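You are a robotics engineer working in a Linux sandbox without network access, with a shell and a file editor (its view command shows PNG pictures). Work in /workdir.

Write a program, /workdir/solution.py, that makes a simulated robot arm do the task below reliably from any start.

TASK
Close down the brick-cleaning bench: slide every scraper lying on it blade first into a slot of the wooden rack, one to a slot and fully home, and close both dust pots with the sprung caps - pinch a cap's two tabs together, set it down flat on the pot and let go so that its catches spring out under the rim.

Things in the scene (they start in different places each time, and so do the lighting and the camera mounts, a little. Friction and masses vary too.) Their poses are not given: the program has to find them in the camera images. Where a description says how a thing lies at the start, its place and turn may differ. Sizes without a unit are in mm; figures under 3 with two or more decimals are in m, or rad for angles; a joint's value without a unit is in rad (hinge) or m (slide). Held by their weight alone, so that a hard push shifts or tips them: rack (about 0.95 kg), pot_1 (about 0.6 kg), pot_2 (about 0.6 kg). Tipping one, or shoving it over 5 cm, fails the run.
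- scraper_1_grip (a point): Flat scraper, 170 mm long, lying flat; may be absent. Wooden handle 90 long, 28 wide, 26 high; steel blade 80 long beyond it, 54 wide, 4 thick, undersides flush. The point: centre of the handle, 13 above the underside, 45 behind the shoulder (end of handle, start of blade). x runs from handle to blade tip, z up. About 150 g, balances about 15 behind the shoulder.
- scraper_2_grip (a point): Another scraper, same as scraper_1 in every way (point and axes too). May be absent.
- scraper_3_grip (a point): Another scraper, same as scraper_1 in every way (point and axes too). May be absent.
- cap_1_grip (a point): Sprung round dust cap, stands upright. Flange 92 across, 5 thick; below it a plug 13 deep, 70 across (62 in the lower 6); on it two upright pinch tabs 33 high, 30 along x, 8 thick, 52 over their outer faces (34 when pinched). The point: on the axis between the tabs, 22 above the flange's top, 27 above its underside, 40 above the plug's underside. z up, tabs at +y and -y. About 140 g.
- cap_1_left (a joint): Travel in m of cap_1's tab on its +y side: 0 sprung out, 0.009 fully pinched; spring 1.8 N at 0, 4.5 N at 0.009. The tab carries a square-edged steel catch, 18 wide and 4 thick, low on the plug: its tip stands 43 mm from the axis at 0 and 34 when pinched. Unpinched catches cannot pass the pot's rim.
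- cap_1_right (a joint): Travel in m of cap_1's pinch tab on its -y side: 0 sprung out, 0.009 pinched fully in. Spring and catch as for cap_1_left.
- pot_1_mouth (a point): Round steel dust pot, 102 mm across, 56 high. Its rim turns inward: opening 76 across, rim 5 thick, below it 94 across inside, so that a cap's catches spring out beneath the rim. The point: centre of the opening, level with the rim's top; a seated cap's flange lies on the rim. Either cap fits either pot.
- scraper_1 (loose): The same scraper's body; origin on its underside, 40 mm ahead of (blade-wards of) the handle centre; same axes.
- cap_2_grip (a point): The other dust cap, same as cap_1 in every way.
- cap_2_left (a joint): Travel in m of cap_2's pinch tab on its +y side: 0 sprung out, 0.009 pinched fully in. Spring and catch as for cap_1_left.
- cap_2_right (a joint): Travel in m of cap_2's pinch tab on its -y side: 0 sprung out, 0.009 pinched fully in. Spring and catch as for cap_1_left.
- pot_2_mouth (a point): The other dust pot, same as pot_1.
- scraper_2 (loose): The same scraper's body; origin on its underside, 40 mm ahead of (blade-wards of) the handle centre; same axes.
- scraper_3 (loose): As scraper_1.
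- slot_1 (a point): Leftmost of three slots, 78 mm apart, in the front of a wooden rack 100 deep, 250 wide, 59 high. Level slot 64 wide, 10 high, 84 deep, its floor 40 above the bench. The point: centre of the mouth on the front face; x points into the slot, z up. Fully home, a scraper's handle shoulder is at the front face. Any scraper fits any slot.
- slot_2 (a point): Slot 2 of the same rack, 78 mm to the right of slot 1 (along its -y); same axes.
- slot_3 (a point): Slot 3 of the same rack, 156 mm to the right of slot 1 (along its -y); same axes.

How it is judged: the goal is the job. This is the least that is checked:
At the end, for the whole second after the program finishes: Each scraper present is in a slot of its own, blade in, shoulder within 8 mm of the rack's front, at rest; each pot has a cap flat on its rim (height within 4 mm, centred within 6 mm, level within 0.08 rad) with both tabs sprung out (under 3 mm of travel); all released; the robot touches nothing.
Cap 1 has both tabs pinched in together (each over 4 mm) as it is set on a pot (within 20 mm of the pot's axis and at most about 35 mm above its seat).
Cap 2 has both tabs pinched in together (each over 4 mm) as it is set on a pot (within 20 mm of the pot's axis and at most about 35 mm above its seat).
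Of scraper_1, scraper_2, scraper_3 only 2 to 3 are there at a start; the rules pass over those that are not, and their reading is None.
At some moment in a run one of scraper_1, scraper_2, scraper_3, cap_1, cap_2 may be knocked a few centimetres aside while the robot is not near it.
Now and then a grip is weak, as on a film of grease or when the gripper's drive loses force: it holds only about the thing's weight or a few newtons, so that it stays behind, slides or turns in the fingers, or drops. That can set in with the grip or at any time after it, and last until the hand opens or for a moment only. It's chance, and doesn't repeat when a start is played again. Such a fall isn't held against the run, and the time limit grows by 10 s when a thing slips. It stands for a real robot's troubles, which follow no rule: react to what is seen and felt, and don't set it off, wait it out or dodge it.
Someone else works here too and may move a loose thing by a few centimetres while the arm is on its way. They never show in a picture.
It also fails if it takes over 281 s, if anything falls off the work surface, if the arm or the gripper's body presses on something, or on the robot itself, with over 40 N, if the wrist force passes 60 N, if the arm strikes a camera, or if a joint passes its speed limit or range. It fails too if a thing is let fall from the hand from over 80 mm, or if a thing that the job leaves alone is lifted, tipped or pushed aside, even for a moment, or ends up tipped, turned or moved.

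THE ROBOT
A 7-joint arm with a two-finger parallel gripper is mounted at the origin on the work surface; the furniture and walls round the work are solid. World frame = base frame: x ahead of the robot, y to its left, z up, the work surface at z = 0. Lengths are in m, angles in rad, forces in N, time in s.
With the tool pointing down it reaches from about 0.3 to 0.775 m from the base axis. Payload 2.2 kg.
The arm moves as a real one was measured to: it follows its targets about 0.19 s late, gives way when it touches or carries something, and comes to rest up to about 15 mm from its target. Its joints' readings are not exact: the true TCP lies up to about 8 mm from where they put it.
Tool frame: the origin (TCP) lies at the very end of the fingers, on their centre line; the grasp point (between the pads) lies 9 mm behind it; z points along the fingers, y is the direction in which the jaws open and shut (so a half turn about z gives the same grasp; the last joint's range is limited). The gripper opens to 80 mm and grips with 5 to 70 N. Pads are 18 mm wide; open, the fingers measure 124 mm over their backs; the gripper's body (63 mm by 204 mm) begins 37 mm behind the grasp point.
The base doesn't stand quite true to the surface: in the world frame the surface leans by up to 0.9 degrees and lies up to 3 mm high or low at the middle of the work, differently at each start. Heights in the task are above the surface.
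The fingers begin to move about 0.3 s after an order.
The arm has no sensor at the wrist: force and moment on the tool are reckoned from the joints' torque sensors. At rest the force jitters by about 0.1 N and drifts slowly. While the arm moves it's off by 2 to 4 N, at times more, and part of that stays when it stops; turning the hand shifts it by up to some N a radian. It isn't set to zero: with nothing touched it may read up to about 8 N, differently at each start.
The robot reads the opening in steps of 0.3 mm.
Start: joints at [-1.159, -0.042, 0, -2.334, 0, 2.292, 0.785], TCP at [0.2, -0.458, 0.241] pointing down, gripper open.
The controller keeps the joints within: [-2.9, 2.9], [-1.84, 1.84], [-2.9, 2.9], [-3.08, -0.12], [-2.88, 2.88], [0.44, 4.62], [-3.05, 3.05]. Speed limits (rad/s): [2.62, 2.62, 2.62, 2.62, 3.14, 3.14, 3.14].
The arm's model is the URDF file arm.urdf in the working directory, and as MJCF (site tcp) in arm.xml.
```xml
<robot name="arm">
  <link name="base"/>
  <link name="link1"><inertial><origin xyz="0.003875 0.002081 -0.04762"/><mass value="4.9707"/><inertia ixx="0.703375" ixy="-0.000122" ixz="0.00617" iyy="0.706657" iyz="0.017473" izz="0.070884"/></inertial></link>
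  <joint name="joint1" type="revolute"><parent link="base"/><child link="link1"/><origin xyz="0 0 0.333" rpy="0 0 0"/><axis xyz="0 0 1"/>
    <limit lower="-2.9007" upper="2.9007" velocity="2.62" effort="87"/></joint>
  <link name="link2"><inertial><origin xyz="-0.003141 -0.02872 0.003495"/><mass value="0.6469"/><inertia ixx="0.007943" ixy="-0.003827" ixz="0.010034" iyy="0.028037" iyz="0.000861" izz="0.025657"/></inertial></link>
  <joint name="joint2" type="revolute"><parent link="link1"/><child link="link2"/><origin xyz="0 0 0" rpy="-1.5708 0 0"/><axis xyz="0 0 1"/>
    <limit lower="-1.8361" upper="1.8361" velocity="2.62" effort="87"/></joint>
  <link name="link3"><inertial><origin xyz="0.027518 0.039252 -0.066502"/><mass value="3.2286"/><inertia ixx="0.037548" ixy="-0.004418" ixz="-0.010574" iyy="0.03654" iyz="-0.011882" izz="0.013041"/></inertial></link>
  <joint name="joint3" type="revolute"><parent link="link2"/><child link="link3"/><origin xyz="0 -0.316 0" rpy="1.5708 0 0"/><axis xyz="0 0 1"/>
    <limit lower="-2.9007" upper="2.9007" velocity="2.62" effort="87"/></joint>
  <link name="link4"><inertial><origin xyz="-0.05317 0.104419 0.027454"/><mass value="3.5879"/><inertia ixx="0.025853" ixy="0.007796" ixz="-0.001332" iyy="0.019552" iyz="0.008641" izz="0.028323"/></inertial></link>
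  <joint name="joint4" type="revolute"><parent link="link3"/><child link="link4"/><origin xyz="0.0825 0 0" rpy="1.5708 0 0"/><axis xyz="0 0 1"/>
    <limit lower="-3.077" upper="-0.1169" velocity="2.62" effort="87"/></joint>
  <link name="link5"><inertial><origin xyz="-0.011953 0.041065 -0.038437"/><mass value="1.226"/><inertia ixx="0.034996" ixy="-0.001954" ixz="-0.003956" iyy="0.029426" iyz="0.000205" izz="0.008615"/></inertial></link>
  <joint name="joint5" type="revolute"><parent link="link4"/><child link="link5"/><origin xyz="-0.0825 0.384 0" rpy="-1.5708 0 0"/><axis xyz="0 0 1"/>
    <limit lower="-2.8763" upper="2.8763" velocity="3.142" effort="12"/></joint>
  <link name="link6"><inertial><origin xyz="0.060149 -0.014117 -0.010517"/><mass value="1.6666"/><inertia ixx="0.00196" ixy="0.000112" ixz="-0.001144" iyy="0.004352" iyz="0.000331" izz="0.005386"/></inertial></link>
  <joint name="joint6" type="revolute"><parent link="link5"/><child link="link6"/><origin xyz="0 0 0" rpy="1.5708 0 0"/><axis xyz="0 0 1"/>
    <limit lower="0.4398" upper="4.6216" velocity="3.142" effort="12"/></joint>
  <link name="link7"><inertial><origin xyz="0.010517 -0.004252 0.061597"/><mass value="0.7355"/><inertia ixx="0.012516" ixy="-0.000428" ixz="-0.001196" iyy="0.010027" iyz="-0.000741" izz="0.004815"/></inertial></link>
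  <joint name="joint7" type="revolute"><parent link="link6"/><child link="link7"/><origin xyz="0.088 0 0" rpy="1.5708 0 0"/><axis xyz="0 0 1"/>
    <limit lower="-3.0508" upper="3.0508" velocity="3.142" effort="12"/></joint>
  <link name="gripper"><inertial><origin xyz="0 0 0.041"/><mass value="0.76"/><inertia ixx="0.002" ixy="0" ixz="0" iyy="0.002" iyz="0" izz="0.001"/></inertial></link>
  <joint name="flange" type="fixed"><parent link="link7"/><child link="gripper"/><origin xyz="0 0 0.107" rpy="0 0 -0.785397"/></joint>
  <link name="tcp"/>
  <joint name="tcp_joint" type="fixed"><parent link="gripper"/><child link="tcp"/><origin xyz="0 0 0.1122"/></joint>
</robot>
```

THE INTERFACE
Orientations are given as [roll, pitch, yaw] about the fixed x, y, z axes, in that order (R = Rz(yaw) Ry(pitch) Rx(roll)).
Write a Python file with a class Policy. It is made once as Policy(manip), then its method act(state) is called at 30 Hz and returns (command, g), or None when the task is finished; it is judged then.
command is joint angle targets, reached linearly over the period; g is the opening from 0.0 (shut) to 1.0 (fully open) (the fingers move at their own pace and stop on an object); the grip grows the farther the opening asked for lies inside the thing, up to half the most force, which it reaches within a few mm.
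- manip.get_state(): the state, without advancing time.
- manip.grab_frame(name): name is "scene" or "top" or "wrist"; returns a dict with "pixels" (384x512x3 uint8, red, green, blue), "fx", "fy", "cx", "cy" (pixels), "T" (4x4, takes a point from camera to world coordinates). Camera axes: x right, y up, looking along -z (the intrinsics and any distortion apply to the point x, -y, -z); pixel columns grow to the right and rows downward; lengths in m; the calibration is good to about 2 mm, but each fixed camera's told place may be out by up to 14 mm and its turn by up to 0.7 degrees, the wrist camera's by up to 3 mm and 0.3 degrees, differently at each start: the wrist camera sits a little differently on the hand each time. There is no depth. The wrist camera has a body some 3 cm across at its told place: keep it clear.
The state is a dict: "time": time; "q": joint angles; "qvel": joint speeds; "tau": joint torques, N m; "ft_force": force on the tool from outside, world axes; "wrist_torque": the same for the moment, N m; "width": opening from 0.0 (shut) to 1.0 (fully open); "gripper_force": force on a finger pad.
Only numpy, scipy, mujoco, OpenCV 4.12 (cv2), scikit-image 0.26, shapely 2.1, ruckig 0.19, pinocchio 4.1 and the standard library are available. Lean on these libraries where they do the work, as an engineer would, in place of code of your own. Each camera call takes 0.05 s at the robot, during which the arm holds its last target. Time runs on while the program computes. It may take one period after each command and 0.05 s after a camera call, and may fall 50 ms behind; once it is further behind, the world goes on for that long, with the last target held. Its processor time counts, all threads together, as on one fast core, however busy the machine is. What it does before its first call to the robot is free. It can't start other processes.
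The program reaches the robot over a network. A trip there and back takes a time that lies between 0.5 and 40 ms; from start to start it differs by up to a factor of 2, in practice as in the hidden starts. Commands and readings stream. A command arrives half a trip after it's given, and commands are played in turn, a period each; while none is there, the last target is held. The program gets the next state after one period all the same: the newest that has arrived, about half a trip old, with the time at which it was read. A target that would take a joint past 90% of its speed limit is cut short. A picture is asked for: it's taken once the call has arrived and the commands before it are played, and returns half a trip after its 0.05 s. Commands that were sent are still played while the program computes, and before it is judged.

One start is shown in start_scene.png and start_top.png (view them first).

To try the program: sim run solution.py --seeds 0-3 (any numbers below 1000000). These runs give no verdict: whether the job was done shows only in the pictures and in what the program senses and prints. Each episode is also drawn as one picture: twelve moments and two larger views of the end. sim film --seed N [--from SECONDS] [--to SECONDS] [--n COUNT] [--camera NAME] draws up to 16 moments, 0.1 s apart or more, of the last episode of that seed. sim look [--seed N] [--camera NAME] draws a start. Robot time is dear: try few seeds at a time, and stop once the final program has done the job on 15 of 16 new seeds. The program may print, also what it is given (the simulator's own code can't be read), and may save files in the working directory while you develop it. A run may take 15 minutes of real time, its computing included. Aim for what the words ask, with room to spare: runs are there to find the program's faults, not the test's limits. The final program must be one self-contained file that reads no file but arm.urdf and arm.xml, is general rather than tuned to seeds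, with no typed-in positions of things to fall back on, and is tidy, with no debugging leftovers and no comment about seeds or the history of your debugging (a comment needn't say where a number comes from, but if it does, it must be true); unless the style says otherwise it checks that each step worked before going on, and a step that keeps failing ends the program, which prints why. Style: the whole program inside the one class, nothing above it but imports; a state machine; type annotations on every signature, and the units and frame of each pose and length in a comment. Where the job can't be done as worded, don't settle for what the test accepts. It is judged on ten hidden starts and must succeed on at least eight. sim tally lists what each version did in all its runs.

View /workdir/start_scene.png

View /workdir/start_top.png

```bash
cd /workdir; ls -la; cat arm.xml; sim --help; nproc; python -V
```

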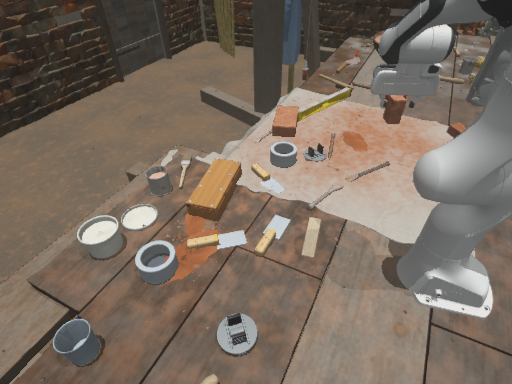

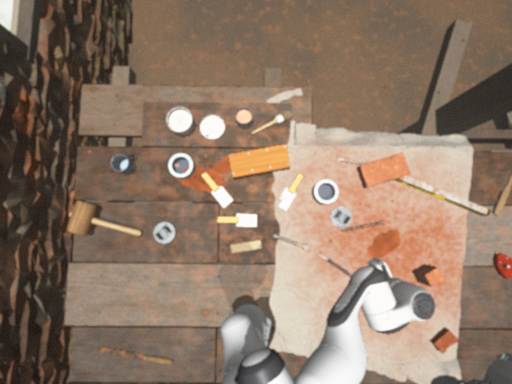

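```text
total 604
drwxr-xr-x  3 agent agent   4096 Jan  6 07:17 .
drwxr-xr-x 23 root  root    4096 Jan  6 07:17 ..
-rw-r--r--  1 agent agent   3568 Jan  1  1970 arm.urdf
-rw-r--r--  1 agent agent   2539 Jan  1  1970 arm.xml
drwxr-xr-x  2 agent agent   4096 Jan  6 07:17 pics
-rw-r--r--  1 agent agent 277979 Jan  1  1970 start_scene.png
-rw-r--r--  1 agent agent 317202 Jan  1  1970 start_top.png
<mujoco model="arm">
  <compiler angle="radian" eulerseq="XYZ"/>
  <worldbody>
    <body name="link1" pos="0 0 0.333" euler="0 0 0">
      <joint name="joint1" axis="0 0 1" range="-2.9007 2.9007" armature="0.254"/>
      <inertial pos="0.003875 0.002081 -0.04762" mass="4.9707" fullinertia="0.703375 0.706657 0.070884 -0.000122 0.00617 0.017473"/>
      <body name="link2" pos="0 0 0" euler="-1.5708 0 0">
        <joint name="joint2" axis="0 0 1" range="-1.8361 1.8361" armature="0.169"/>
        <inertial pos="-0.003141 -0.02872 0.003495" mass="0.6469" fullinertia="0.007943 0.028037 0.025657 -0.003827 0.010034 0.000861"/>
        <body name="link3" pos="0 -0.316 0" euler="1.5708 0 0">
          <joint name="joint3" axis="0 0 1" range="-2.9007 2.9007" armature="0.118"/>
          <inertial pos="0.027518 0.039252 -0.066502" mass="3.2286" fullinertia="0.037548 0.03654 0.013041 -0.004418 -0.010574 -0.011882"/>
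          <body name="link4" pos="0.0825 0 0" euler="1.5708 0 0">
            <joint name="joint4" axis="0 0 1" range="-3.077 -0.1169" armature="0.106"/>
            <inertial pos="-0.05317 0.104419 0.027454" mass="3.5879" fullinertia="0.025853 0.019552 0.028323 0.007796 -0.001332 0.008641"/>
            <body name="link5" pos="-0.0825 0.384 0" euler="-1.5708 0 0">
              <joint name="joint5" axis="0 0 1" range="-2.8763 2.8763" armature="0.0643"/>
              <inertial pos="-0.011953 0.041065 -0.038437" mass="1.226" fullinertia="0.034996 0.029426 0.008615 -0.001954 -0.003956 0.000205"/>
              <body name="link6" pos="0 0 0" euler="1.5708 0 0">
                <joint name="joint6" axis="0 0 1" range="0.4398 4.6216" armature="0.0464"/>
                <inertial pos="0.060149 -0.014117 -0.010517" mass="1.6666" fullinertia="0.00196 0.004352 0.005386 0.000112 -0.001144 0.000331"/>
                <body name="link7" pos="0.088 0 0" euler="1.5708 0 0">
                  <joint name="joint7" axis="0 0 1" range="-3.0508 3.0508" armature="0.0324"/>
                  <inertial pos="0.010517 -0.004252 0.061597" mass="0.7355" fullinertia="0.012516 0.010027 0.004815 -0.000428 -0.001196 -0.000741"/>
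                  <body name="gripper" pos="0 0 0.107" euler="0 0 -0.785397">
                    <inertial pos="0 0 0.041" mass="0.76" diaginertia="0.002 0.002 0.001"/>
                    <site name="tcp" pos="0 0 0.1122"/>
                  </body>
                </body>
              </body>
            </body>
          </body>
        </body>
      </body>
    </body>
  </worldbody>
</mujoco>usage: sim [-h] {run,look,film,tally} ...

positional arguments:
  {run,look,film,tally}

options:
  -h, --help            show this help message and exit
4
Python 3.13.15
```

```bash
cd /workdir; for c in run look film tally; do sim $c --help; done; ls pics; for s in 1 2 3; do sim look --seed $s; done; sim look --seed 1 --camera wrist
```

```text
usage: sim run [-h] [--seeds SEEDS] [--film] program

positional arguments:
  program

options:
  -h, --help     show this help message and exit
  --seeds SEEDS
  --film
usage: sim look [-h] [--seed SEED] [--camera CAMERA]

options:
  -h, --help       show this help message and exit
  --seed SEED
  --camera CAMERA
usage: sim film [-h] [--seed SEED] [--from START] [--to STOP] [--n N]
                [--camera CAMERA]

options:
  -h, --help       show this help message and exit
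  --seed SEED
  --from START
  --to STOP
  --n N
  --camera CAMERA
usage: sim tally [-h] [program]

positional arguments:
  program

options:
  -h, --help  show this help message and exit
picture: /workdir/pics/look_1.png
picture: /workdir/pics/look_2.png
picture: /workdir/pics/look_3.png
picture: /workdir/pics/look_4.png
```

View /workdir/pics/look_1.png

View /workdir/pics/look_2.png

View /workdir/pics/look_3.png

View /workdir/pics/look_4.png

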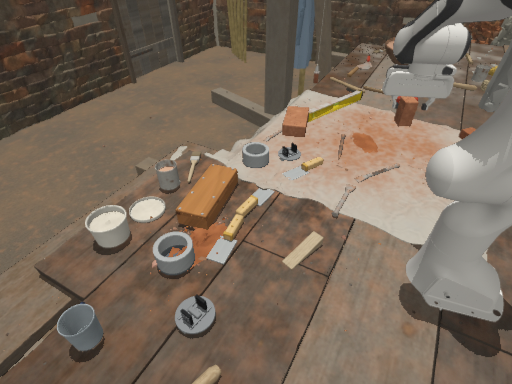

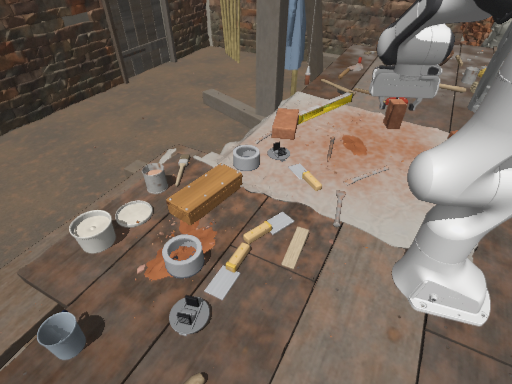

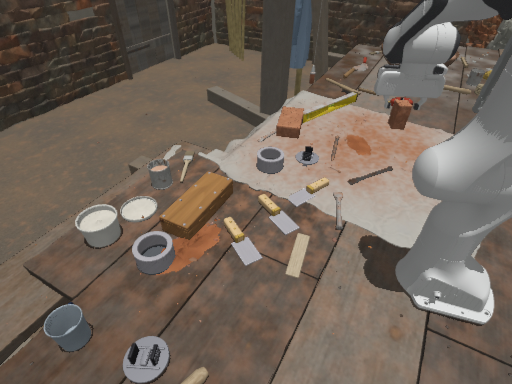

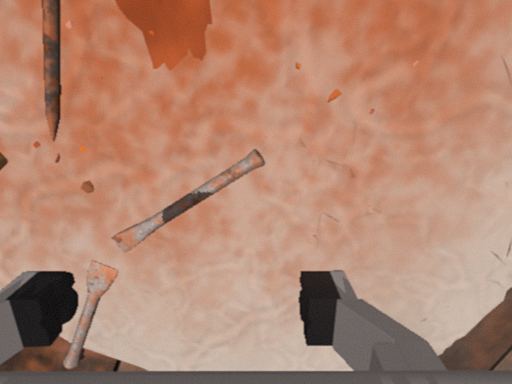

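```bash
cd /workdir; for s in 1 2 3 4 5 6 7 8 9 10 11 12; do sim look --seed $s --camera top; done; python -c "
import cv2,numpy as np
ims=[cv2.imread(f'pics/look_{i}.png') for i in range(5,17)]
print(ims[0].shape)
ims=[cv2.resize(i[70:290,90:420],None,fx=1.6,fy=1.6,interpolation=cv2.INTER_CUBIC) for i in ims]
cv2.imwrite('/tmp/m.png',np.vstack([np.hstack(ims[i*3:i*3+3]) for i in range(4)]))"
```

View /tmp/m.png

```text
picture: /workdir/pics/look_5.png
picture: /workdir/pics/look_6.png
picture: /workdir/pics/look_7.png
picture: /workdir/pics/look_8.png
picture: /workdir/pics/look_9.png
picture: /workdir/pics/look_10.png
picture: /workdir/pics/look_11.png
picture: /workdir/pics/look_12.png
picture: /workdir/pics/look_13.png
picture: /workdir/pics/look_14.png
picture: /workdir/pics/look_15.png
picture: /workdir/pics/look_16.png
(384, 512, 3)
```

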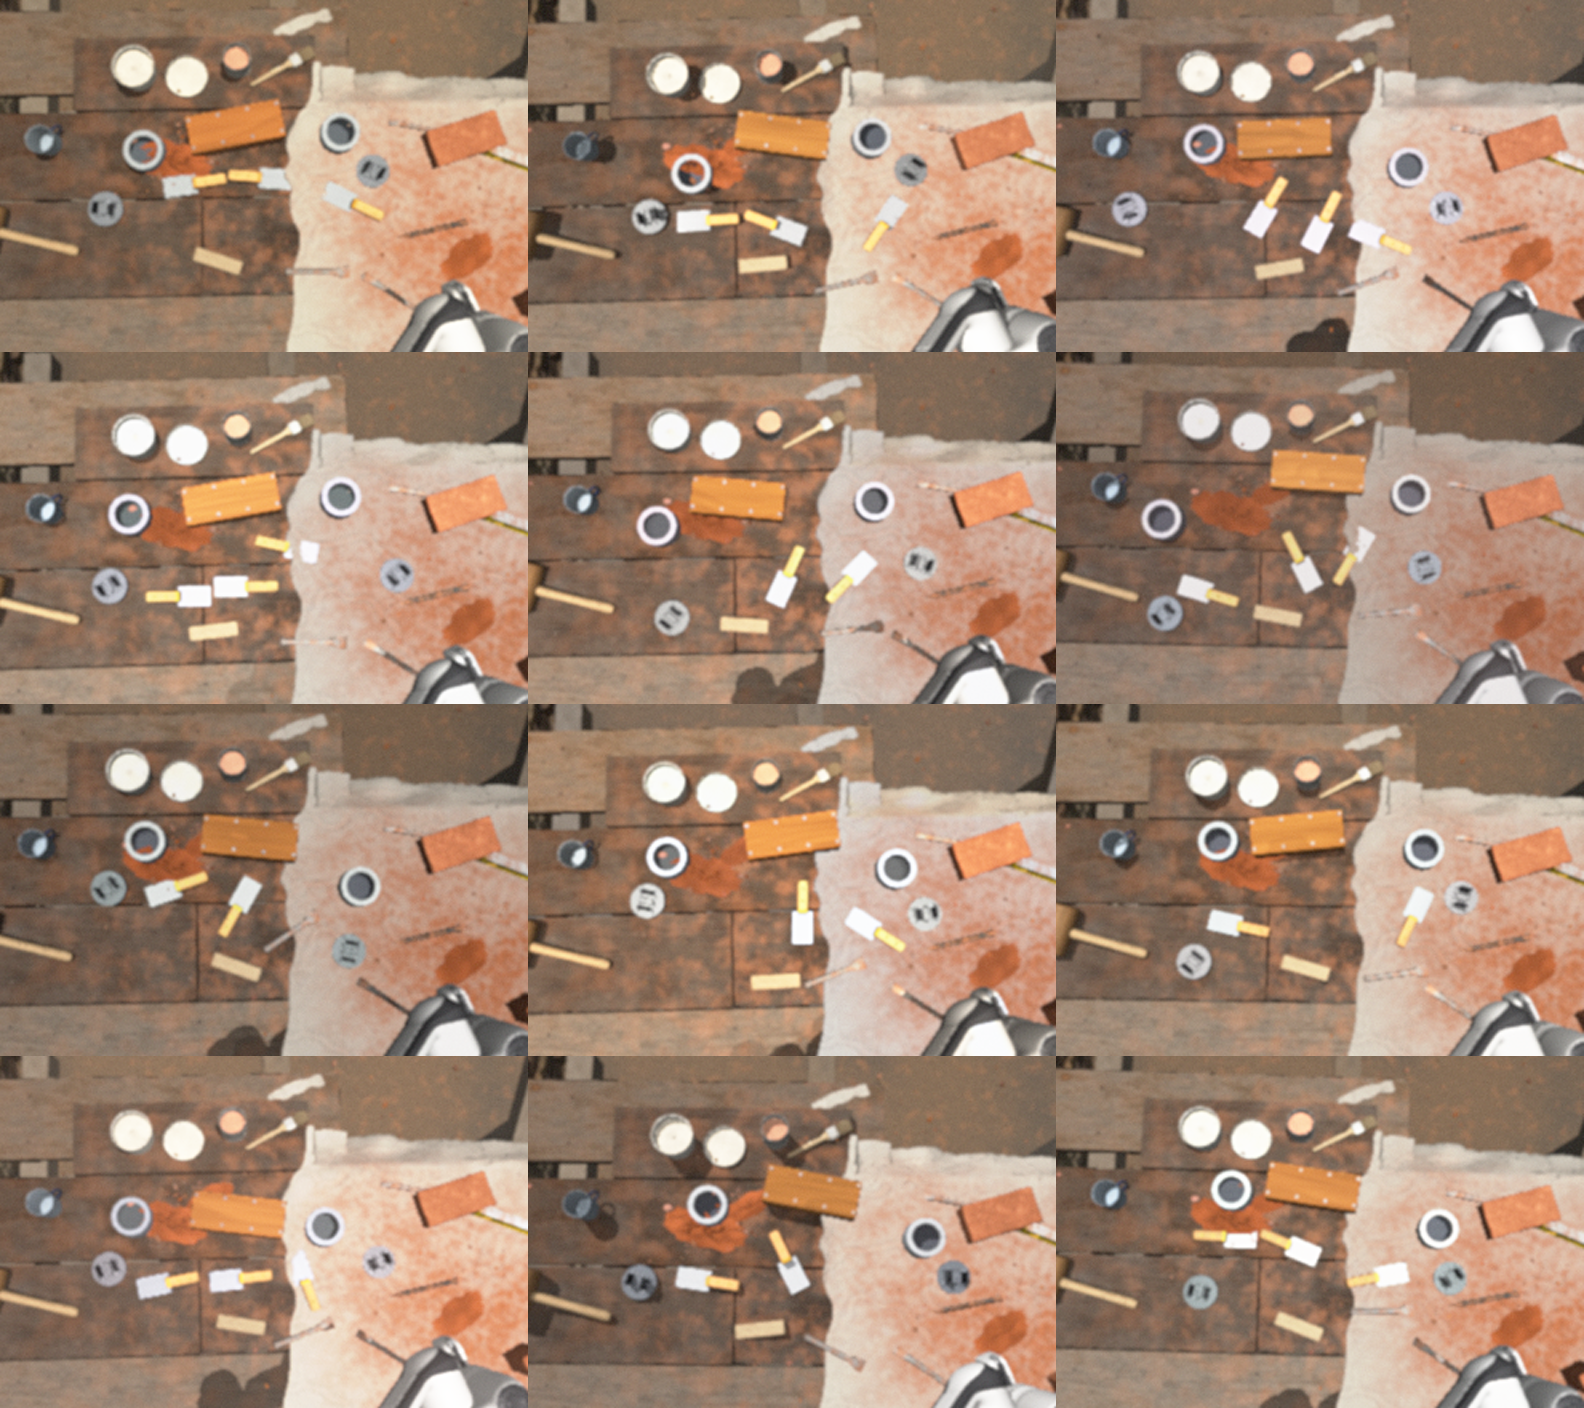

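```bash
mkdir -p /workdir/dev /workdir/data; cd /workdir; cat > dev/probe.py <<'EOF'
import numpy as np, mujoco, pickle, time, os
from scipy.spatial.transform import Rotation as Rot
class Policy:
    def __init__(s, manip):
        s.m=mujoco.MjModel.from_xml_path('arm.xml'); s.d=mujoco.MjData(s.m); s.manip=manip
        s.log=[]; s.frames=[]; s.gen=None; s.g=1.0
    def fk(s,q):
        s.d.qpos[:]=q; mujoco.mj_kinematics(s.m,s.d); mujoco.mj_comPos(s.m,s.d)
        return s.d.site_xpos[0].copy(), s.d.site_xmat[0].reshape(3,3).copy()
    def ik(s,p,R,q):
        q=q.copy()
        for i in range(30):
            pp,RR=s.fk(q); e=np.r_[p-pp,Rot.from_matrix(R@RR.T).as_rotvec()]
            if np.abs(e).max()<1e-6: break
            J=np.zeros((6,7)); mujoco.mj_jacSite(s.m,s.d,J[:3],J[3:],0)
            k=[0,1,3,4,5,6]; q[k]+=np.linalg.solve(J[:,k],e)
        return q
    def R(s,yaw): return Rot.from_euler('xyz',[np.pi,0,yaw]).as_matrix()
    def move(s,p,yaw,T):
        p0,y0=s.p,s.yaw; n=int(T*30)
        for i in range(1,n+1):
            u=i/n; u=u**3*(10-15*u+6*u*u)
            s.p=p0+(np.array(p)-p0)*u; s.yaw=y0+(yaw-y0)*u
            s.q=s.ik(s.p,s.R(s.yaw),s.q); yield
    def wait(s,T):
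        for i in range(int(T*30)): yield
    def snap(s,n):
        f=s.manip.grab_frame(n); f['name']=n; f['st']=s.manip.get_state(); f['qc']=s.q.copy(); s.frames.append(f); return f
    def run(s):
        s.q=np.array(s.st['q']); s.p,R=s.fk(s.q); s.yaw=np.arctan2(R[1,0],R[0,0]); print(s.p,s.yaw,s.st)
        for n in ['top','scene','wrist']:
            f=s.snap(n); print({k:v for k,v in f.items() if k not in('pixels','st')})
        for p,y,T in [((.42,-.25,.28),0,2),((.42,0,.28),0,1.5),((.42,.25,.28),0,1.5),((.55,.25,.18),0,1.5),((.55,0,.18),0,1.5),((.55,-.22,.18),0,1.5),((.45,-.22,.14),1.2,1.5),((.45,0,.14),-1.2,2),((.42,.3,.14),0,2)]:
            yield from s.move(p,y,T); yield from s.wait(1.2); s.snap('wrist')
            pp,RR=s.fk(s.st['q']); print(np.round((pp-s.p)*1e3,1), np.round(Rot.from_matrix(RR@s.R(s.yaw).T).as_rotvec(),4), np.round(s.st['q']-s.q,4), np.round(s.st['ft_force'],1))
        # small steps
        for ax in range(3):
            for sg in [1]*6+[-1]*6:
                p=s.p.copy(); p[ax]+=sg*.002
                yield from s.move(p,s.yaw,.2); yield from s.wait(.4)
        s.g=0.35; yield from s.wait(1.5); s.snap('wrist')
        pickle.dump((s.log,s.frames),open(f'data/probe_{int(time.time()*1000)%10**8}.pkl','wb'))
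    def act(s,st):
        s.st=st
        if s.gen is None: s.gen=s.run()
        try: next(s.gen)
        except StopIteration: return None
        s.log.append((st,s.q.copy(),s.g))
        return s.q,s.g
EOF
time sim run dev/probe.py --seeds 1; ls data
```

```text
seed 1: ran (51.04 s)
  peaks (forces smoothed over 0.04 s; joint_speed as a share of its limit): {'wrist_N': 1.14, 'joint_speed': 0.67}; upsets: ['scraper_3 knocked at 41.4 s']
  printed:
    [ 0.19983778 -0.45752845  0.24032995] -1.1590000799619238 {'time': 0.0, 'q': array([-1.15909953e+00, -4.14722898e-02,  1.00328715e-04, -2.33594365e+00,
           -1.43748423e-06,  2.29242649e+00,  7.85399041e-01]), 'qvel': array([-0.00096407, -0.00010163,  0.00131459,  0.00089323,  0.0005837 ,
            0.00076801,  0.00050093]), 'tau': array([  0.90353002, -27.21777843,   0.95200352,  20.69457247,
             0.52089124,   2.17970134,   0.03829934]), 'ft_force': array([-0.02786665, -2.90979683, -0.91981546]), 'wrist_torque': array([ 0.00038717,  0.00324449, -0.02830913]), 'gripper_force': 0.0, 'width': 1.0000496894409936}
    {'fx': 318.3793363690282, 'fy': 318.3793363690282, 'cx': 255.11284958039502, 'cy': 193.18279263311229, 'T': array([[-1.89826617e-02,  9.98407025e-01, -5.31325758e-02,
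             4.12428420e-01],
           [-9.99819167e-01, -1.88953990e-02,  2.14425789e-03,
            -1.62863692e-02],
           [ 1.13688093e-03,  5.31636714e-02,  9.98585165e-01,
             1.36715149e+00],
           [ 0.00000000e+00,  0.00000000e+00,  0.00000000e+00,
             1.00000000e+00]]), 'name': 'top', 'qc': array([-1.15909953e+00, -4.14722898e-02,  1.00328715e-04, -2.33594365e+00,
           -1.43748423e-06,  2.29242649e+00,  7.85399041e-01])}
    {'fx': 314.5362491498499, 'fy': 314.5362491498499, 'cx': 257.6518865974304, 'cy': 192.68077427133986, 'T': array([[-0.87550399,  0.31778273, -0.36401499,  0.18043215],
           [-0.48318719, -0.56828355,  0.66602098,  0.64010866],
           [ 0.00478623,  0.7589914 ,  0.65108306,  0.68679123],
           [ 0.        ,  0.        ,  0.        ,  1.        ]]), 'name': 'scene', 'qc': array([-1.15909953e+00, -4.14722898e-02,  1.00328715e-04, -2.33594365e+00,
           -1.43748423e-06,  2.29242649e+00,  7.85399041e-01])}
    {'fx': 302.27136846511223, 'fy': 302.27136846511223, 'cx': 254.00377954280052, 'cy': 185.39953121694367, 'T': array([[-9.16390188e-01,  3.79568329e-01,  1.27109820e-01,
             2.07009135e-01],
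           [-4.00286136e-01, -8.69101721e-01, -2.90573930e-01,
            -5.27890249e-01],
           [ 1.78702730e-04, -3.17159397e-01,  9.48372229e-01,
             3.31612448e-01],
           [ 0.00000000e+00,  0.00000000e+00,  0.00000000e+00,
             1.00000000e+00]]), 'name': 'wrist', 'qc': array([-1.15909953e+00, -4.14722898e-02,  1.00328715e-04, -2.33594365e+00,
           -1.43748423e-06,  2.29242649e+00,  7.85399041e-01])}
    [-1.9  2.1 -3.9] [-0.0087 -0.0118 -0.0125] [-0.0088 -0.0105  0.0109 -0.026  -0.      0.0301  0.0145] [ 0.   0.8 -1.8]
    [ 5.  -0.1 -5.1] [-0.0036 -0.0008  0.0118] [-0.0108  0.0228  0.0115  0.0068 -0.      0.0168 -0.0116] [ 1.3 -0.6 -0.2]
    [-2.7 -2.2 -4.6] [ 0.0016 -0.0058  0.0115] [-0.012  -0.007   0.0113 -0.0221 -0.      0.0209 -0.0123] [ 1.6 -0.5 -0. ]
    [-7.1 -1.1 -2. ] [-0.0062  0.0135 -0.0123] [ 0.0031 -0.0084  0.0002 -0.0151  0.0001 -0.0081  0.0155] [ 1.9  0.3 -1. ]
    [ 2.1 -0.9 -5.8] [-0.0019  0.0228 -0.0141] [ 0.0066  0.0249 -0.008   0.0241  0.     -0.022   0.0128] [ 1.7  1.5 -0.5]
    [-3.2  1.  -2.6] [-0.0069 -0.0114 -0.0133] [ 0.0077 -0.0095 -0.0079 -0.026   0.0001  0.0295  0.0134] [-0.3  0.3 -0.1]
    [ 2.5  0.9 -5.5] [ 0.0081  0.0202 -0.0116] [ 0.0121  0.0238 -0.0079  0.0221  0.     -0.02    0.0159] [ 0.3  0.6 -0.9]
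    [ 0.6 -1.  -5.8] [0.0006 0.0275 0.0106] [-0.008   0.025   0.0057  0.0211  0.     -0.0235 -0.013 ] [ 0.5 -3.1 -0.6]
    [-3.4 -2.4 -2.2] [ 0.0075 -0.0076 -0.0137] [-0.009  -0.0082  0.0086 -0.0232  0.      0.0255  0.0131] [ 1.3  0.3 -1.1]
seed 1 drawn, picture: /workdir/pics/film_1_1.png
1 run
probe_20139565.pkl

real	1m48.505s
user	0m0.067s
sys	0m0.017s
```

```bash
cd /workdir; cat > dev/v.py <<'EOF'
import pickle,glob,cv2,numpy as np
log,fr=pickle.load(open(glob.glob('data/probe_*')[0],'rb'))
ims=[f['pixels'][...,::-1] for f in fr[3:12]]
cv2.imwrite('/tmp/m.png',np.vstack([np.hstack(ims[i*3:i*3+3]) for i in range(3)]))
import sys; sys.path.insert(0,'dev'); from probe import Policy
P=Policy(None)
np.set_printoptions(precision=4,suppress=True,linewidth=200)
for f in fr[2:]:
    p,R=P.fk(f['st']['q']); T=np.eye(4);T[:3,:3]=R;T[:3,3]=p
    print((np.linalg.inv(T)@f['T'])[:3].ravel())
print(fr[3].keys())
EOF
python dev/v.py; python -c "import matplotlib; print(matplotlib.__version__)"
```

View /tmp/m.png

```text
[ 0.      0.949   0.3152  0.0672  1.      0.     -0.0002  0.0216 -0.0002  0.3152 -0.949  -0.0914]
[ 0.      0.949   0.3152  0.0672  1.      0.     -0.0002  0.0216 -0.0002  0.3152 -0.949  -0.0914]
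[ 0.      0.949   0.3152  0.0672  1.      0.     -0.0002  0.0216 -0.0002  0.3152 -0.949  -0.0914]
[ 0.      0.949   0.3152  0.0672  1.      0.     -0.0002  0.0216 -0.0002  0.3152 -0.949  -0.0914]
[ 0.      0.949   0.3152  0.0672  1.      0.     -0.0002  0.0216 -0.0002  0.3152 -0.949  -0.0914]
[ 0.      0.949   0.3152  0.0672  1.      0.     -0.0002  0.0216 -0.0002  0.3152 -0.949  -0.0914]
[ 0.      0.949   0.3152  0.0672  1.      0.     -0.0002  0.0216 -0.0002  0.3152 -0.949  -0.0914]
[ 0.      0.949   0.3152  0.0672  1.      0.     -0.0002  0.0216 -0.0002  0.3152 -0.949  -0.0914]
[ 0.      0.949   0.3152  0.0672  1.      0.     -0.0002  0.0216 -0.0002  0.3152 -0.949  -0.0914]
[ 0.      0.949   0.3152  0.0672  1.      0.     -0.0002  0.0216 -0.0002  0.3152 -0.949  -0.0914]
[ 0.      0.949   0.3152  0.0672  1.      0.     -0.0002  0.0216 -0.0002  0.3152 -0.949  -0.0914]
dict_keys(['pixels', 'fx', 'fy', 'cx', 'cy', 'T', 'name', 'st', 'qc'])
Traceback (most recent call last):
  File "<string>", line 1, in <module>
    import matplotlib; print(matplotlib.__version__)
    ^^^^^^^^^^^^^^^^^
ModuleNotFoundError: No module named 'matplotlib'
```

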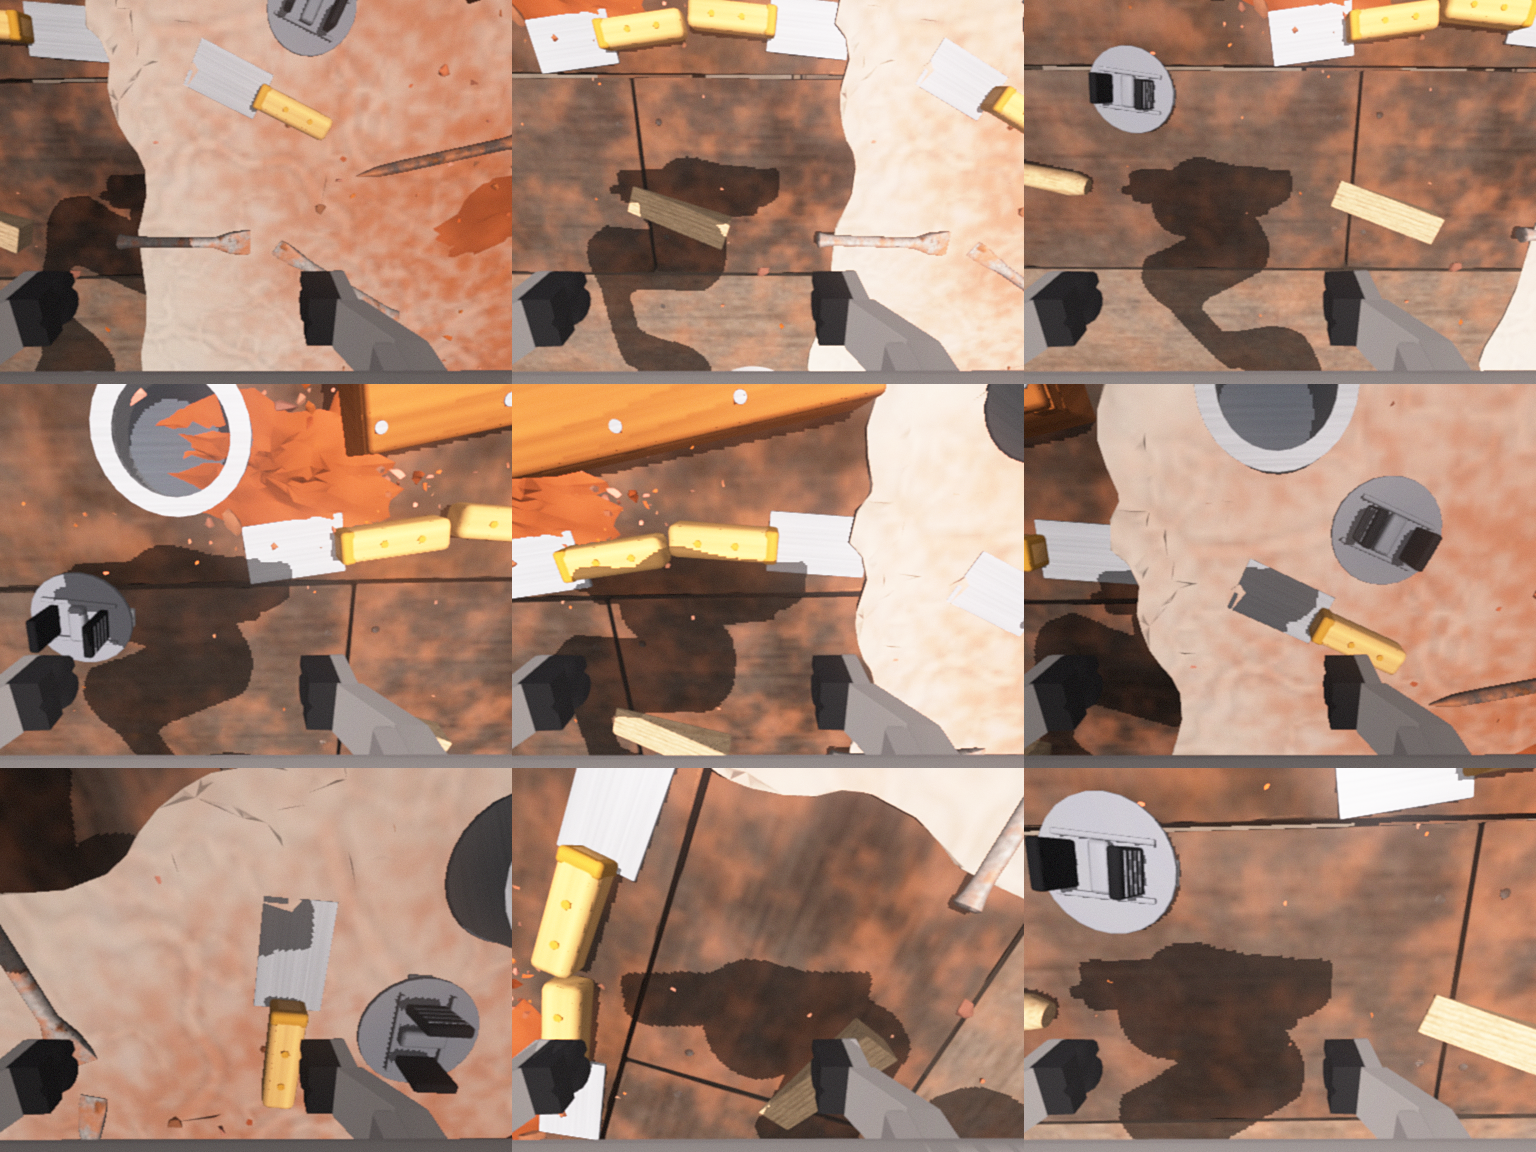

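```bash
cd /workdir; cat > dev/plot.py <<'EOF'
import cv2,numpy as np
def plot(panels,fn='/tmp/p.png',W=1500,H=170):
    out=[]
    cols=[(200,0,0),(0,0,220),(0,150,0),(0,150,200),(180,0,180),(0,0,0),(150,150,0)]
    for title,t,ys in panels:
        im=np.full((H,W,3),255,np.uint8); ys=[np.asarray(y) for y in ys]
        lo=min(y.min() for y in ys); hi=max(y.max() for y in ys)+1e-9
        for k in range(int(np.ceil(t[0])),int(t[-1])+1):
            x=int((k-t[0])/(t[-1]-t[0])*(W-1)); cv2.line(im,(x,0),(x,H),(230,230,230)); cv2.putText(im,str(k),(x,H-3),0,.3,(0,0,0))
        if lo<0<hi: y0=int(H-6+lo/(hi-lo)*(H-12)); cv2.line(im,(0,y0),(W,y0),(200,200,200))
        for y,c in zip(ys,cols):
            pts=np.c_[(t-t[0])/(t[-1]-t[0])*(W-1),H-6-(y-lo)/(hi-lo)*(H-12)]
            cv2.polylines(im,[(pts*16).astype(np.int32)],False,c,1,cv2.LINE_AA,4)
        cv2.putText(im,f'{title} [{lo:.4g},{hi:.4g}]',(5,14),0,.5,(0,0,0)); im[-1]=0; out.append(im)
    cv2.imwrite(fn,np.vstack(out))
EOF
cat > dev/v.py <<'EOF'
import pickle,glob,cv2,numpy as np
log,fr=pickle.load(open(glob.glob('data/probe_*')[0],'rb'))
import sys; sys.path.insert(0,'dev'); from probe import Policy; from plot import plot
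P=Policy(None)
t=np.array([l[0]['time'] for l in log]); q=np.array([l[0]['q'] for l in log]); qc=np.array([l[1] for l in log]); F=np.array([l[0]['ft_force'] for l in log])
k=t<27
plot([(f'e{j+1}',t[k],[np.clip(qc[k,j]-q[k,j],-.06,.06)]) for j in range(7)]+[('F',t[k],F[k].T)],'/tmp/p.png')
k=t>26
p=np.array([P.fk(x)[0] for x in q]);pc=np.array([P.fk(x)[0] for x in qc])
plot([(f'q{j+1}',t[k],[qc[k,j],q[k,j]]) for j in [0,1,3,5,6]]+[(f'p{j}',t[k],[pc[k,j],p[k,j]]) for j in range(3)]+[('F',t[k],F[k].T)],'/tmp/p2.png')
print(np.std(q[-20:],0))
print([(round(l[0]['time'],2),round(l[0]['width'],3)) for l in log[-46:]])
cv2.imwrite('/tmp/m.png',cv2.resize(fr[-1]['pixels'][...,::-1],None,fx=2,fy=2))
EOF
python dev/v.py
```

View /tmp/p.png

View /tmp/p2.png

```text
[1.03465949e-06 2.35719514e-06 1.23386044e-06 1.84873956e-06
 2.18125442e-06 2.05523999e-06 1.61385835e-06]
[(48.14, 1.0), (48.17, 1.0), (48.21, 1.0), (48.24, 1.0), (48.27, 1.0), (48.31, 1.0), (48.34, 1.0), (48.38, 1.0), (48.41, 1.0), (48.44, 1.0), (48.48, 1.0), (48.51, 0.991), (48.54, 0.966), (48.58, 0.931), (48.61, 0.897), (48.64, 0.853), (48.67, 0.815), (48.71, 0.776), (48.74, 0.733), (48.77, 0.69), (48.81, 0.651), (48.84, 0.608), (48.88, 0.569), (48.91, 0.526), (48.94, 0.483), (48.98, 0.444), (49.01, 0.401), (49.04, 0.375), (49.08, 0.362), (49.11, 0.358), (49.14, 0.353), (49.17, 0.353), (49.21, 0.349), (49.24, 0.349), (49.27, 0.349), (49.31, 0.349), (49.34, 0.349), (49.38, 0.349), (49.41, 0.349), (49.44, 0.349), (49.48, 0.349), (49.51, 0.349), (49.54, 0.349), (49.58, 0.349), (49.61, 0.349), (49.64, 0.349)]
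```

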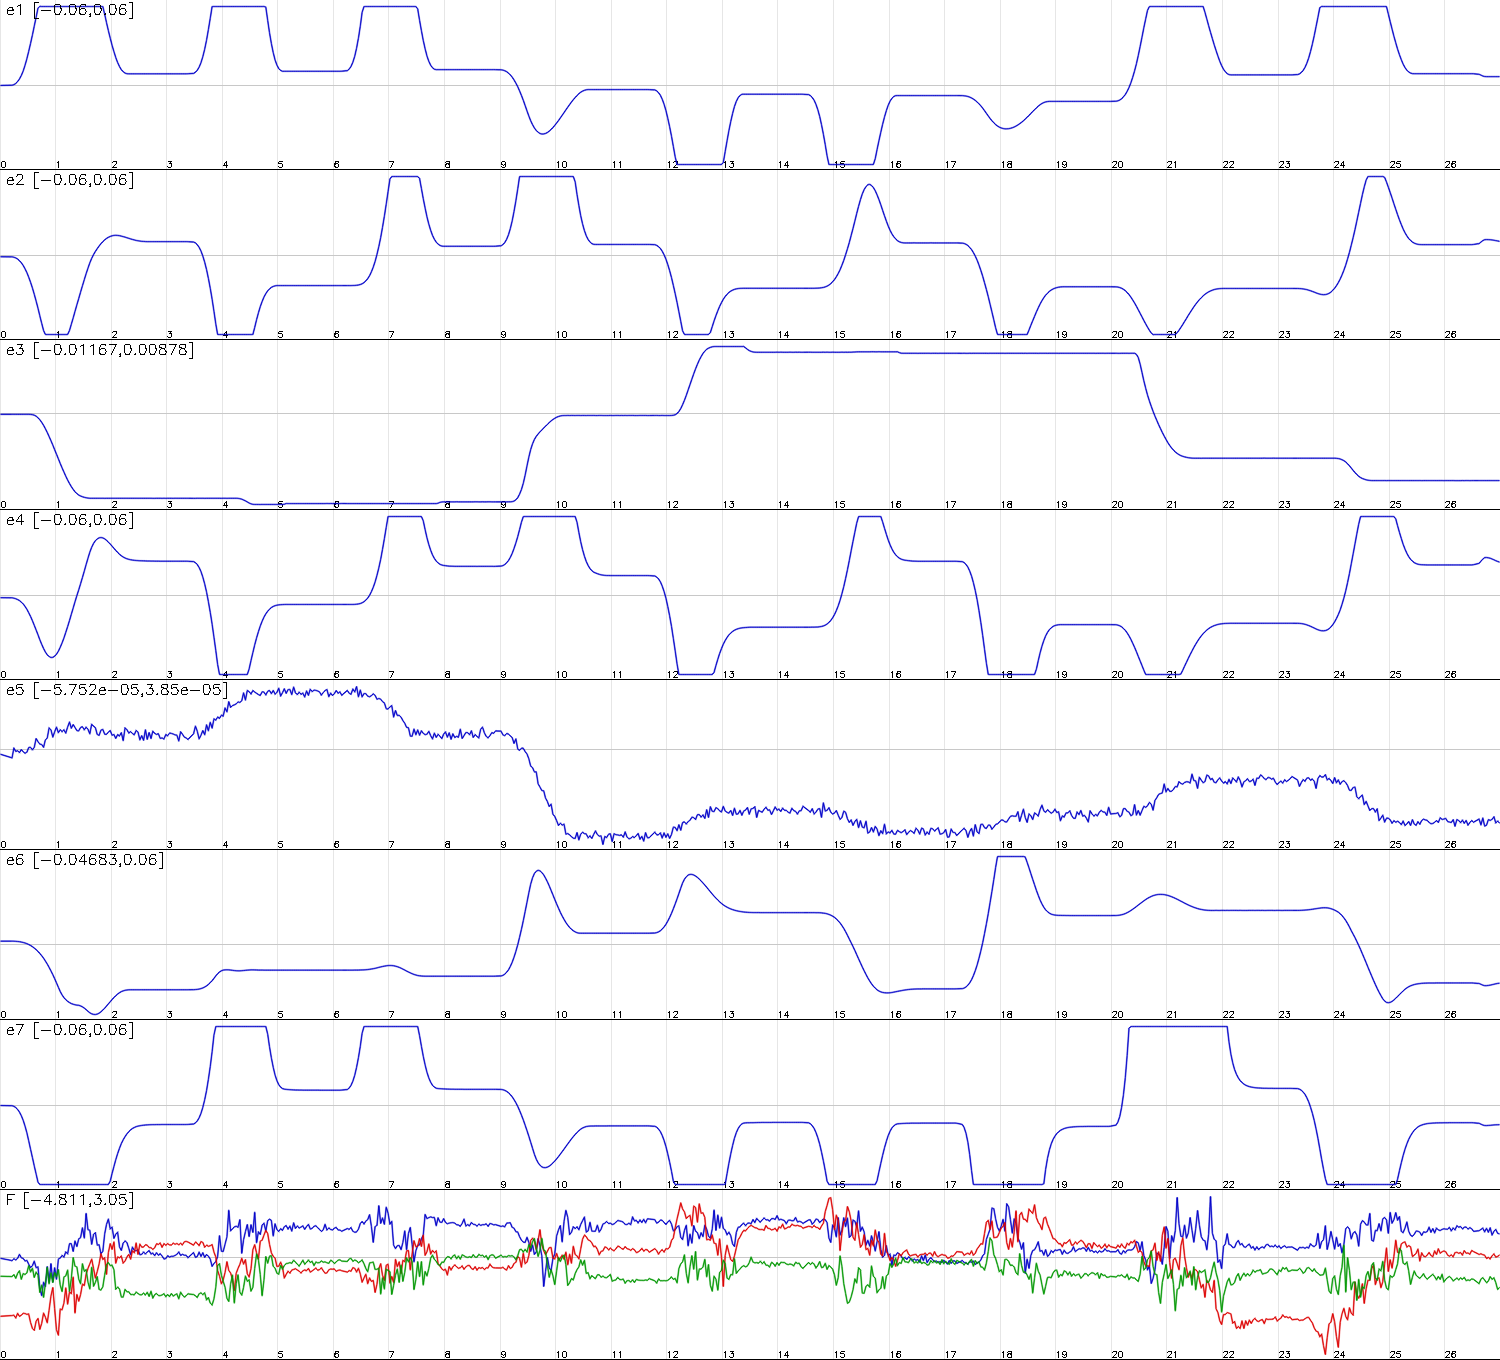

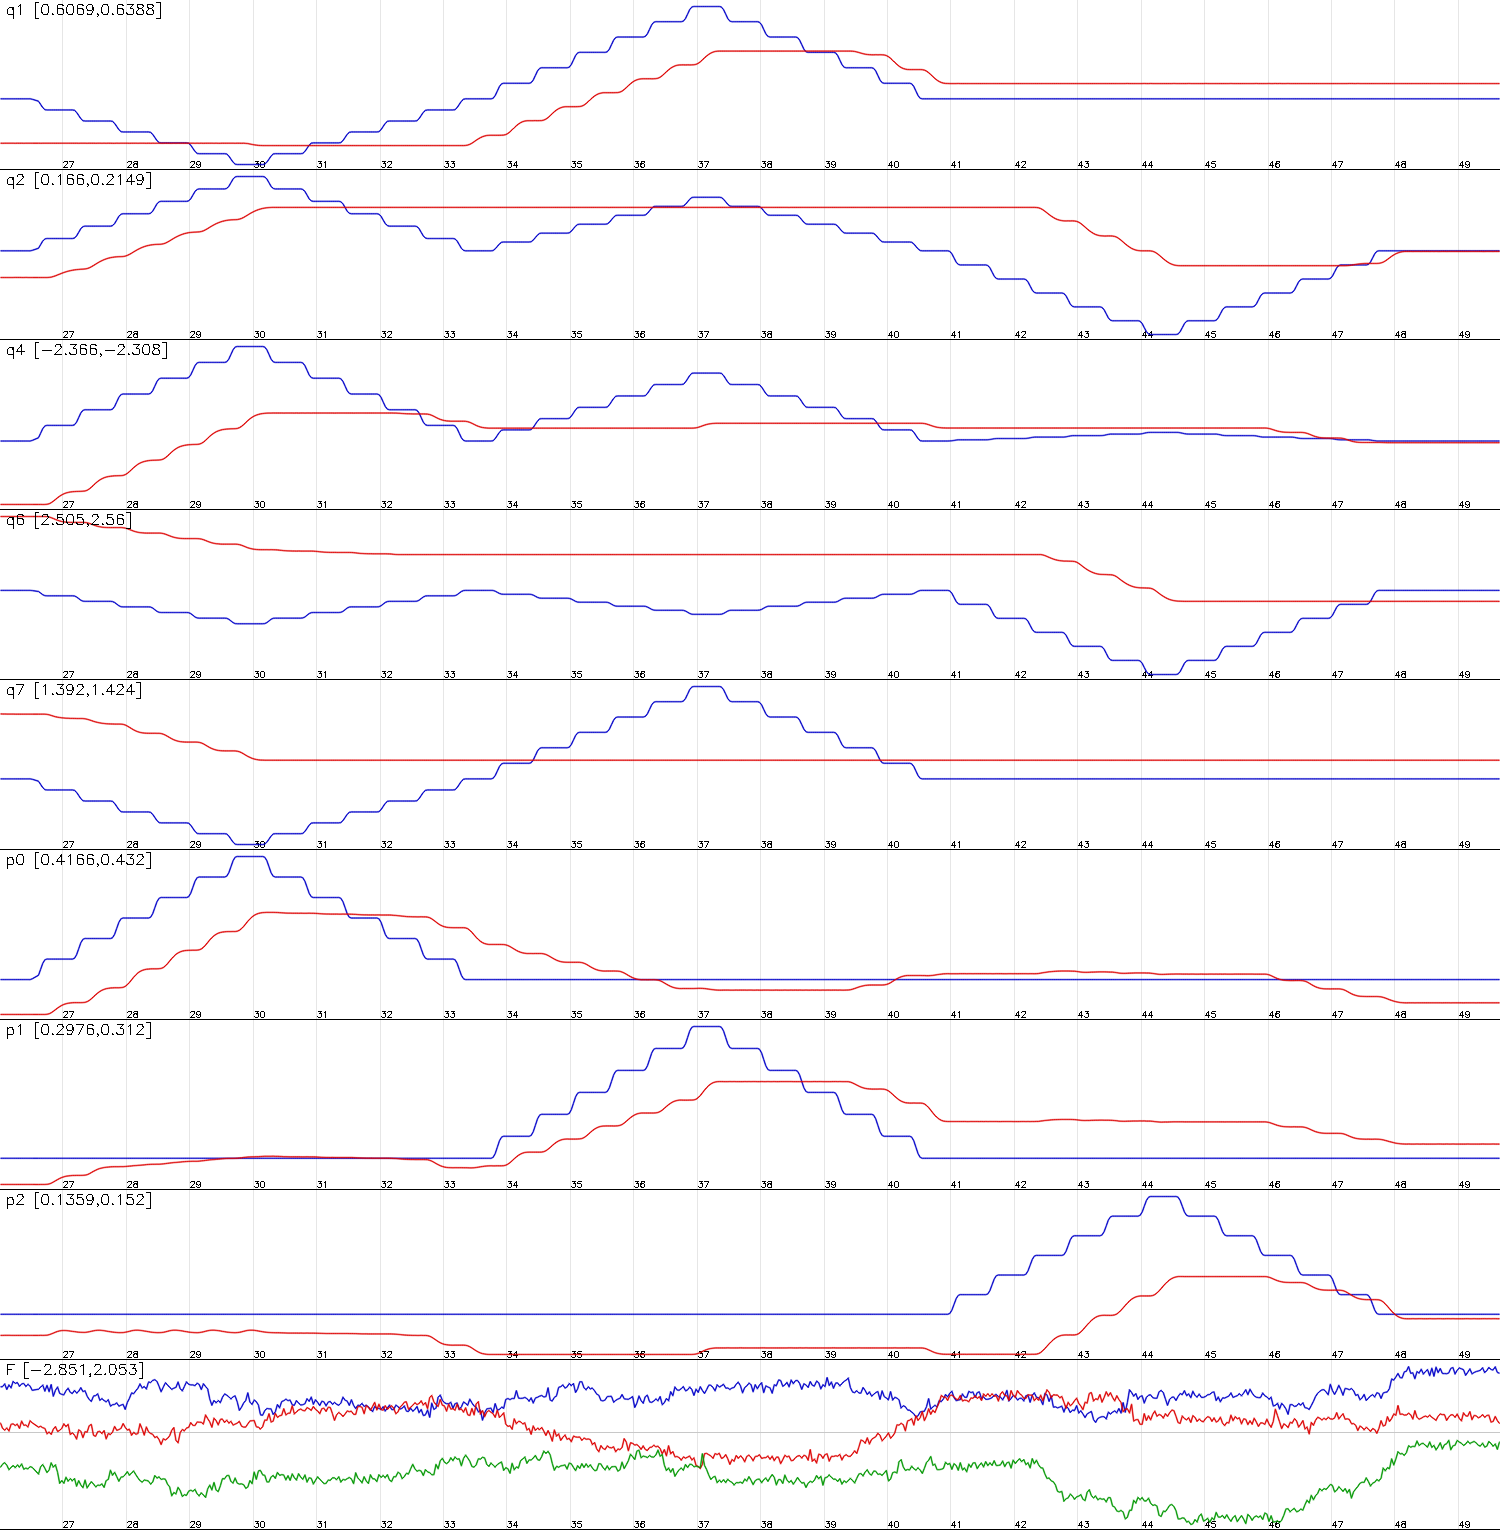

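```bash
cd /workdir; cat > dev/armsim.py <<'EOF'
import numpy as np, mujoco
class Arm:
    def __init__(s,x,q0,dt=1/300):
        s.m=mujoco.MjModel.from_xml_path('/workdir/arm.xml'); s.m.opt.gravity[:]=0; s.m.opt.timestep=dt; s.m.opt.integrator=3
        s.Kq=x[0:7]; s.Dq=x[7:14]; s.m.dof_frictionloss[:]=x[14:21]; s.Kx=np.repeat(x[21:23],3); s.Dx=np.repeat(x[23:25],3); s.delay=x[25]; s.off=x[26]
        s.m.dof_damping[:]=s.Dq; s.m.dof_solimp[:,0]=.9999; s.m.dof_solimp[:,1]=.9999; s.m.dof_solref[:,0]=2*dt
        s.d=mujoco.MjData(s.m); s.d.qpos[:]=q0; mujoco.mj_forward(s.m,s.d); s.J=np.zeros((6,7)); s.Jt=np.zeros((3,7)); s.F=np.zeros(3)
    def step(s,qc):
        d=s.d; pt=d.site_xpos[0]-s.off*d.site_xmat[0].reshape(3,3)[:,2]
        mujoco.mj_jac(s.m,d,s.J[:3],s.J[3:],pt,s.m.nbody-1); mujoco.mj_jacSite(s.m,d,s.Jt,None,0)
        e=qc-d.qpos
        d.qfrc_applied[:]=s.Kq*e+s.J.T@(s.Kx*(s.J@e)-s.Dx*(s.J@d.qvel))+s.Jt.T@s.F
        mujoco.mj_step(s.m,d)
EOF
cat > dev/ident.py <<'EOF'
import pickle,glob,numpy as np,sys
sys.path.insert(0,'dev'); from armsim import Arm
from scipy.optimize import least_squares
np.set_printoptions(precision=3,suppress=True,linewidth=200)
log,fr=pickle.load(open(glob.glob('data/probe_*')[0],'rb'))
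t=np.array([l[0]['time'] for l in log]); q=np.array([l[0]['q'] for l in log]); qc=np.array([l[1] for l in log])
def simu(x):
    a=Arm(x,q[0]); ts=np.arange(0,t[-1],1/300); Q=np.stack([np.interp(ts-x[25],t,qc[:,j]) for j in range(7)],1); o=[]
    for c in Q: o.append(a.d.qpos.copy()); a.step(c)
    o=np.array(o); return np.stack([np.interp(t,ts,o[:,j]) for j in range(7)],1)
x0=np.array([40,30,50,25,35,25,10, 4,6,5,5,3,2,1, 1,1,.6,1,.8,.5,.4, 400,15,37,2,.05,.11])
def res(z):
    x=x0*np.exp(z); return np.r_[((simu(x)-q)[::2]).ravel()*1e3,z*5]
r=least_squares(res,np.zeros(27),diff_step=None,x_scale=1,max_nfev=10,jac=lambda z:(lambda r0:np.stack([(res(z+.02*e)-r0)/.02 for e in np.eye(27)],1))(res(z)),verbose=1)
x=x0*np.exp(r.x); print(x); print(np.std(simu(x)-q,0)*1e3); np.save('data/x.npy',x)
EOF
time python dev/ident.py
```

```text
The maximum number of function evaluations is exceeded.
Function evaluations 10, initial cost 9.1221e+05, final cost 1.0223e+05, first-order optimality 5.51e+03.
[ 52.756  17.259  46.078  24.778 207.587  20.116   9.178   8.515   3.594   4.509   7.024   5.785   1.346   2.682   0.771   0.732   0.606   0.597   0.532   0.791   0.241 290.013  23.577  33.265
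   3.851   0.077   0.145]
[ 2.352  2.311  2.489  1.364  0.986  2.09  14.766]

real	2m38.771s
user	2m41.157s
sys	0m0.457s
```

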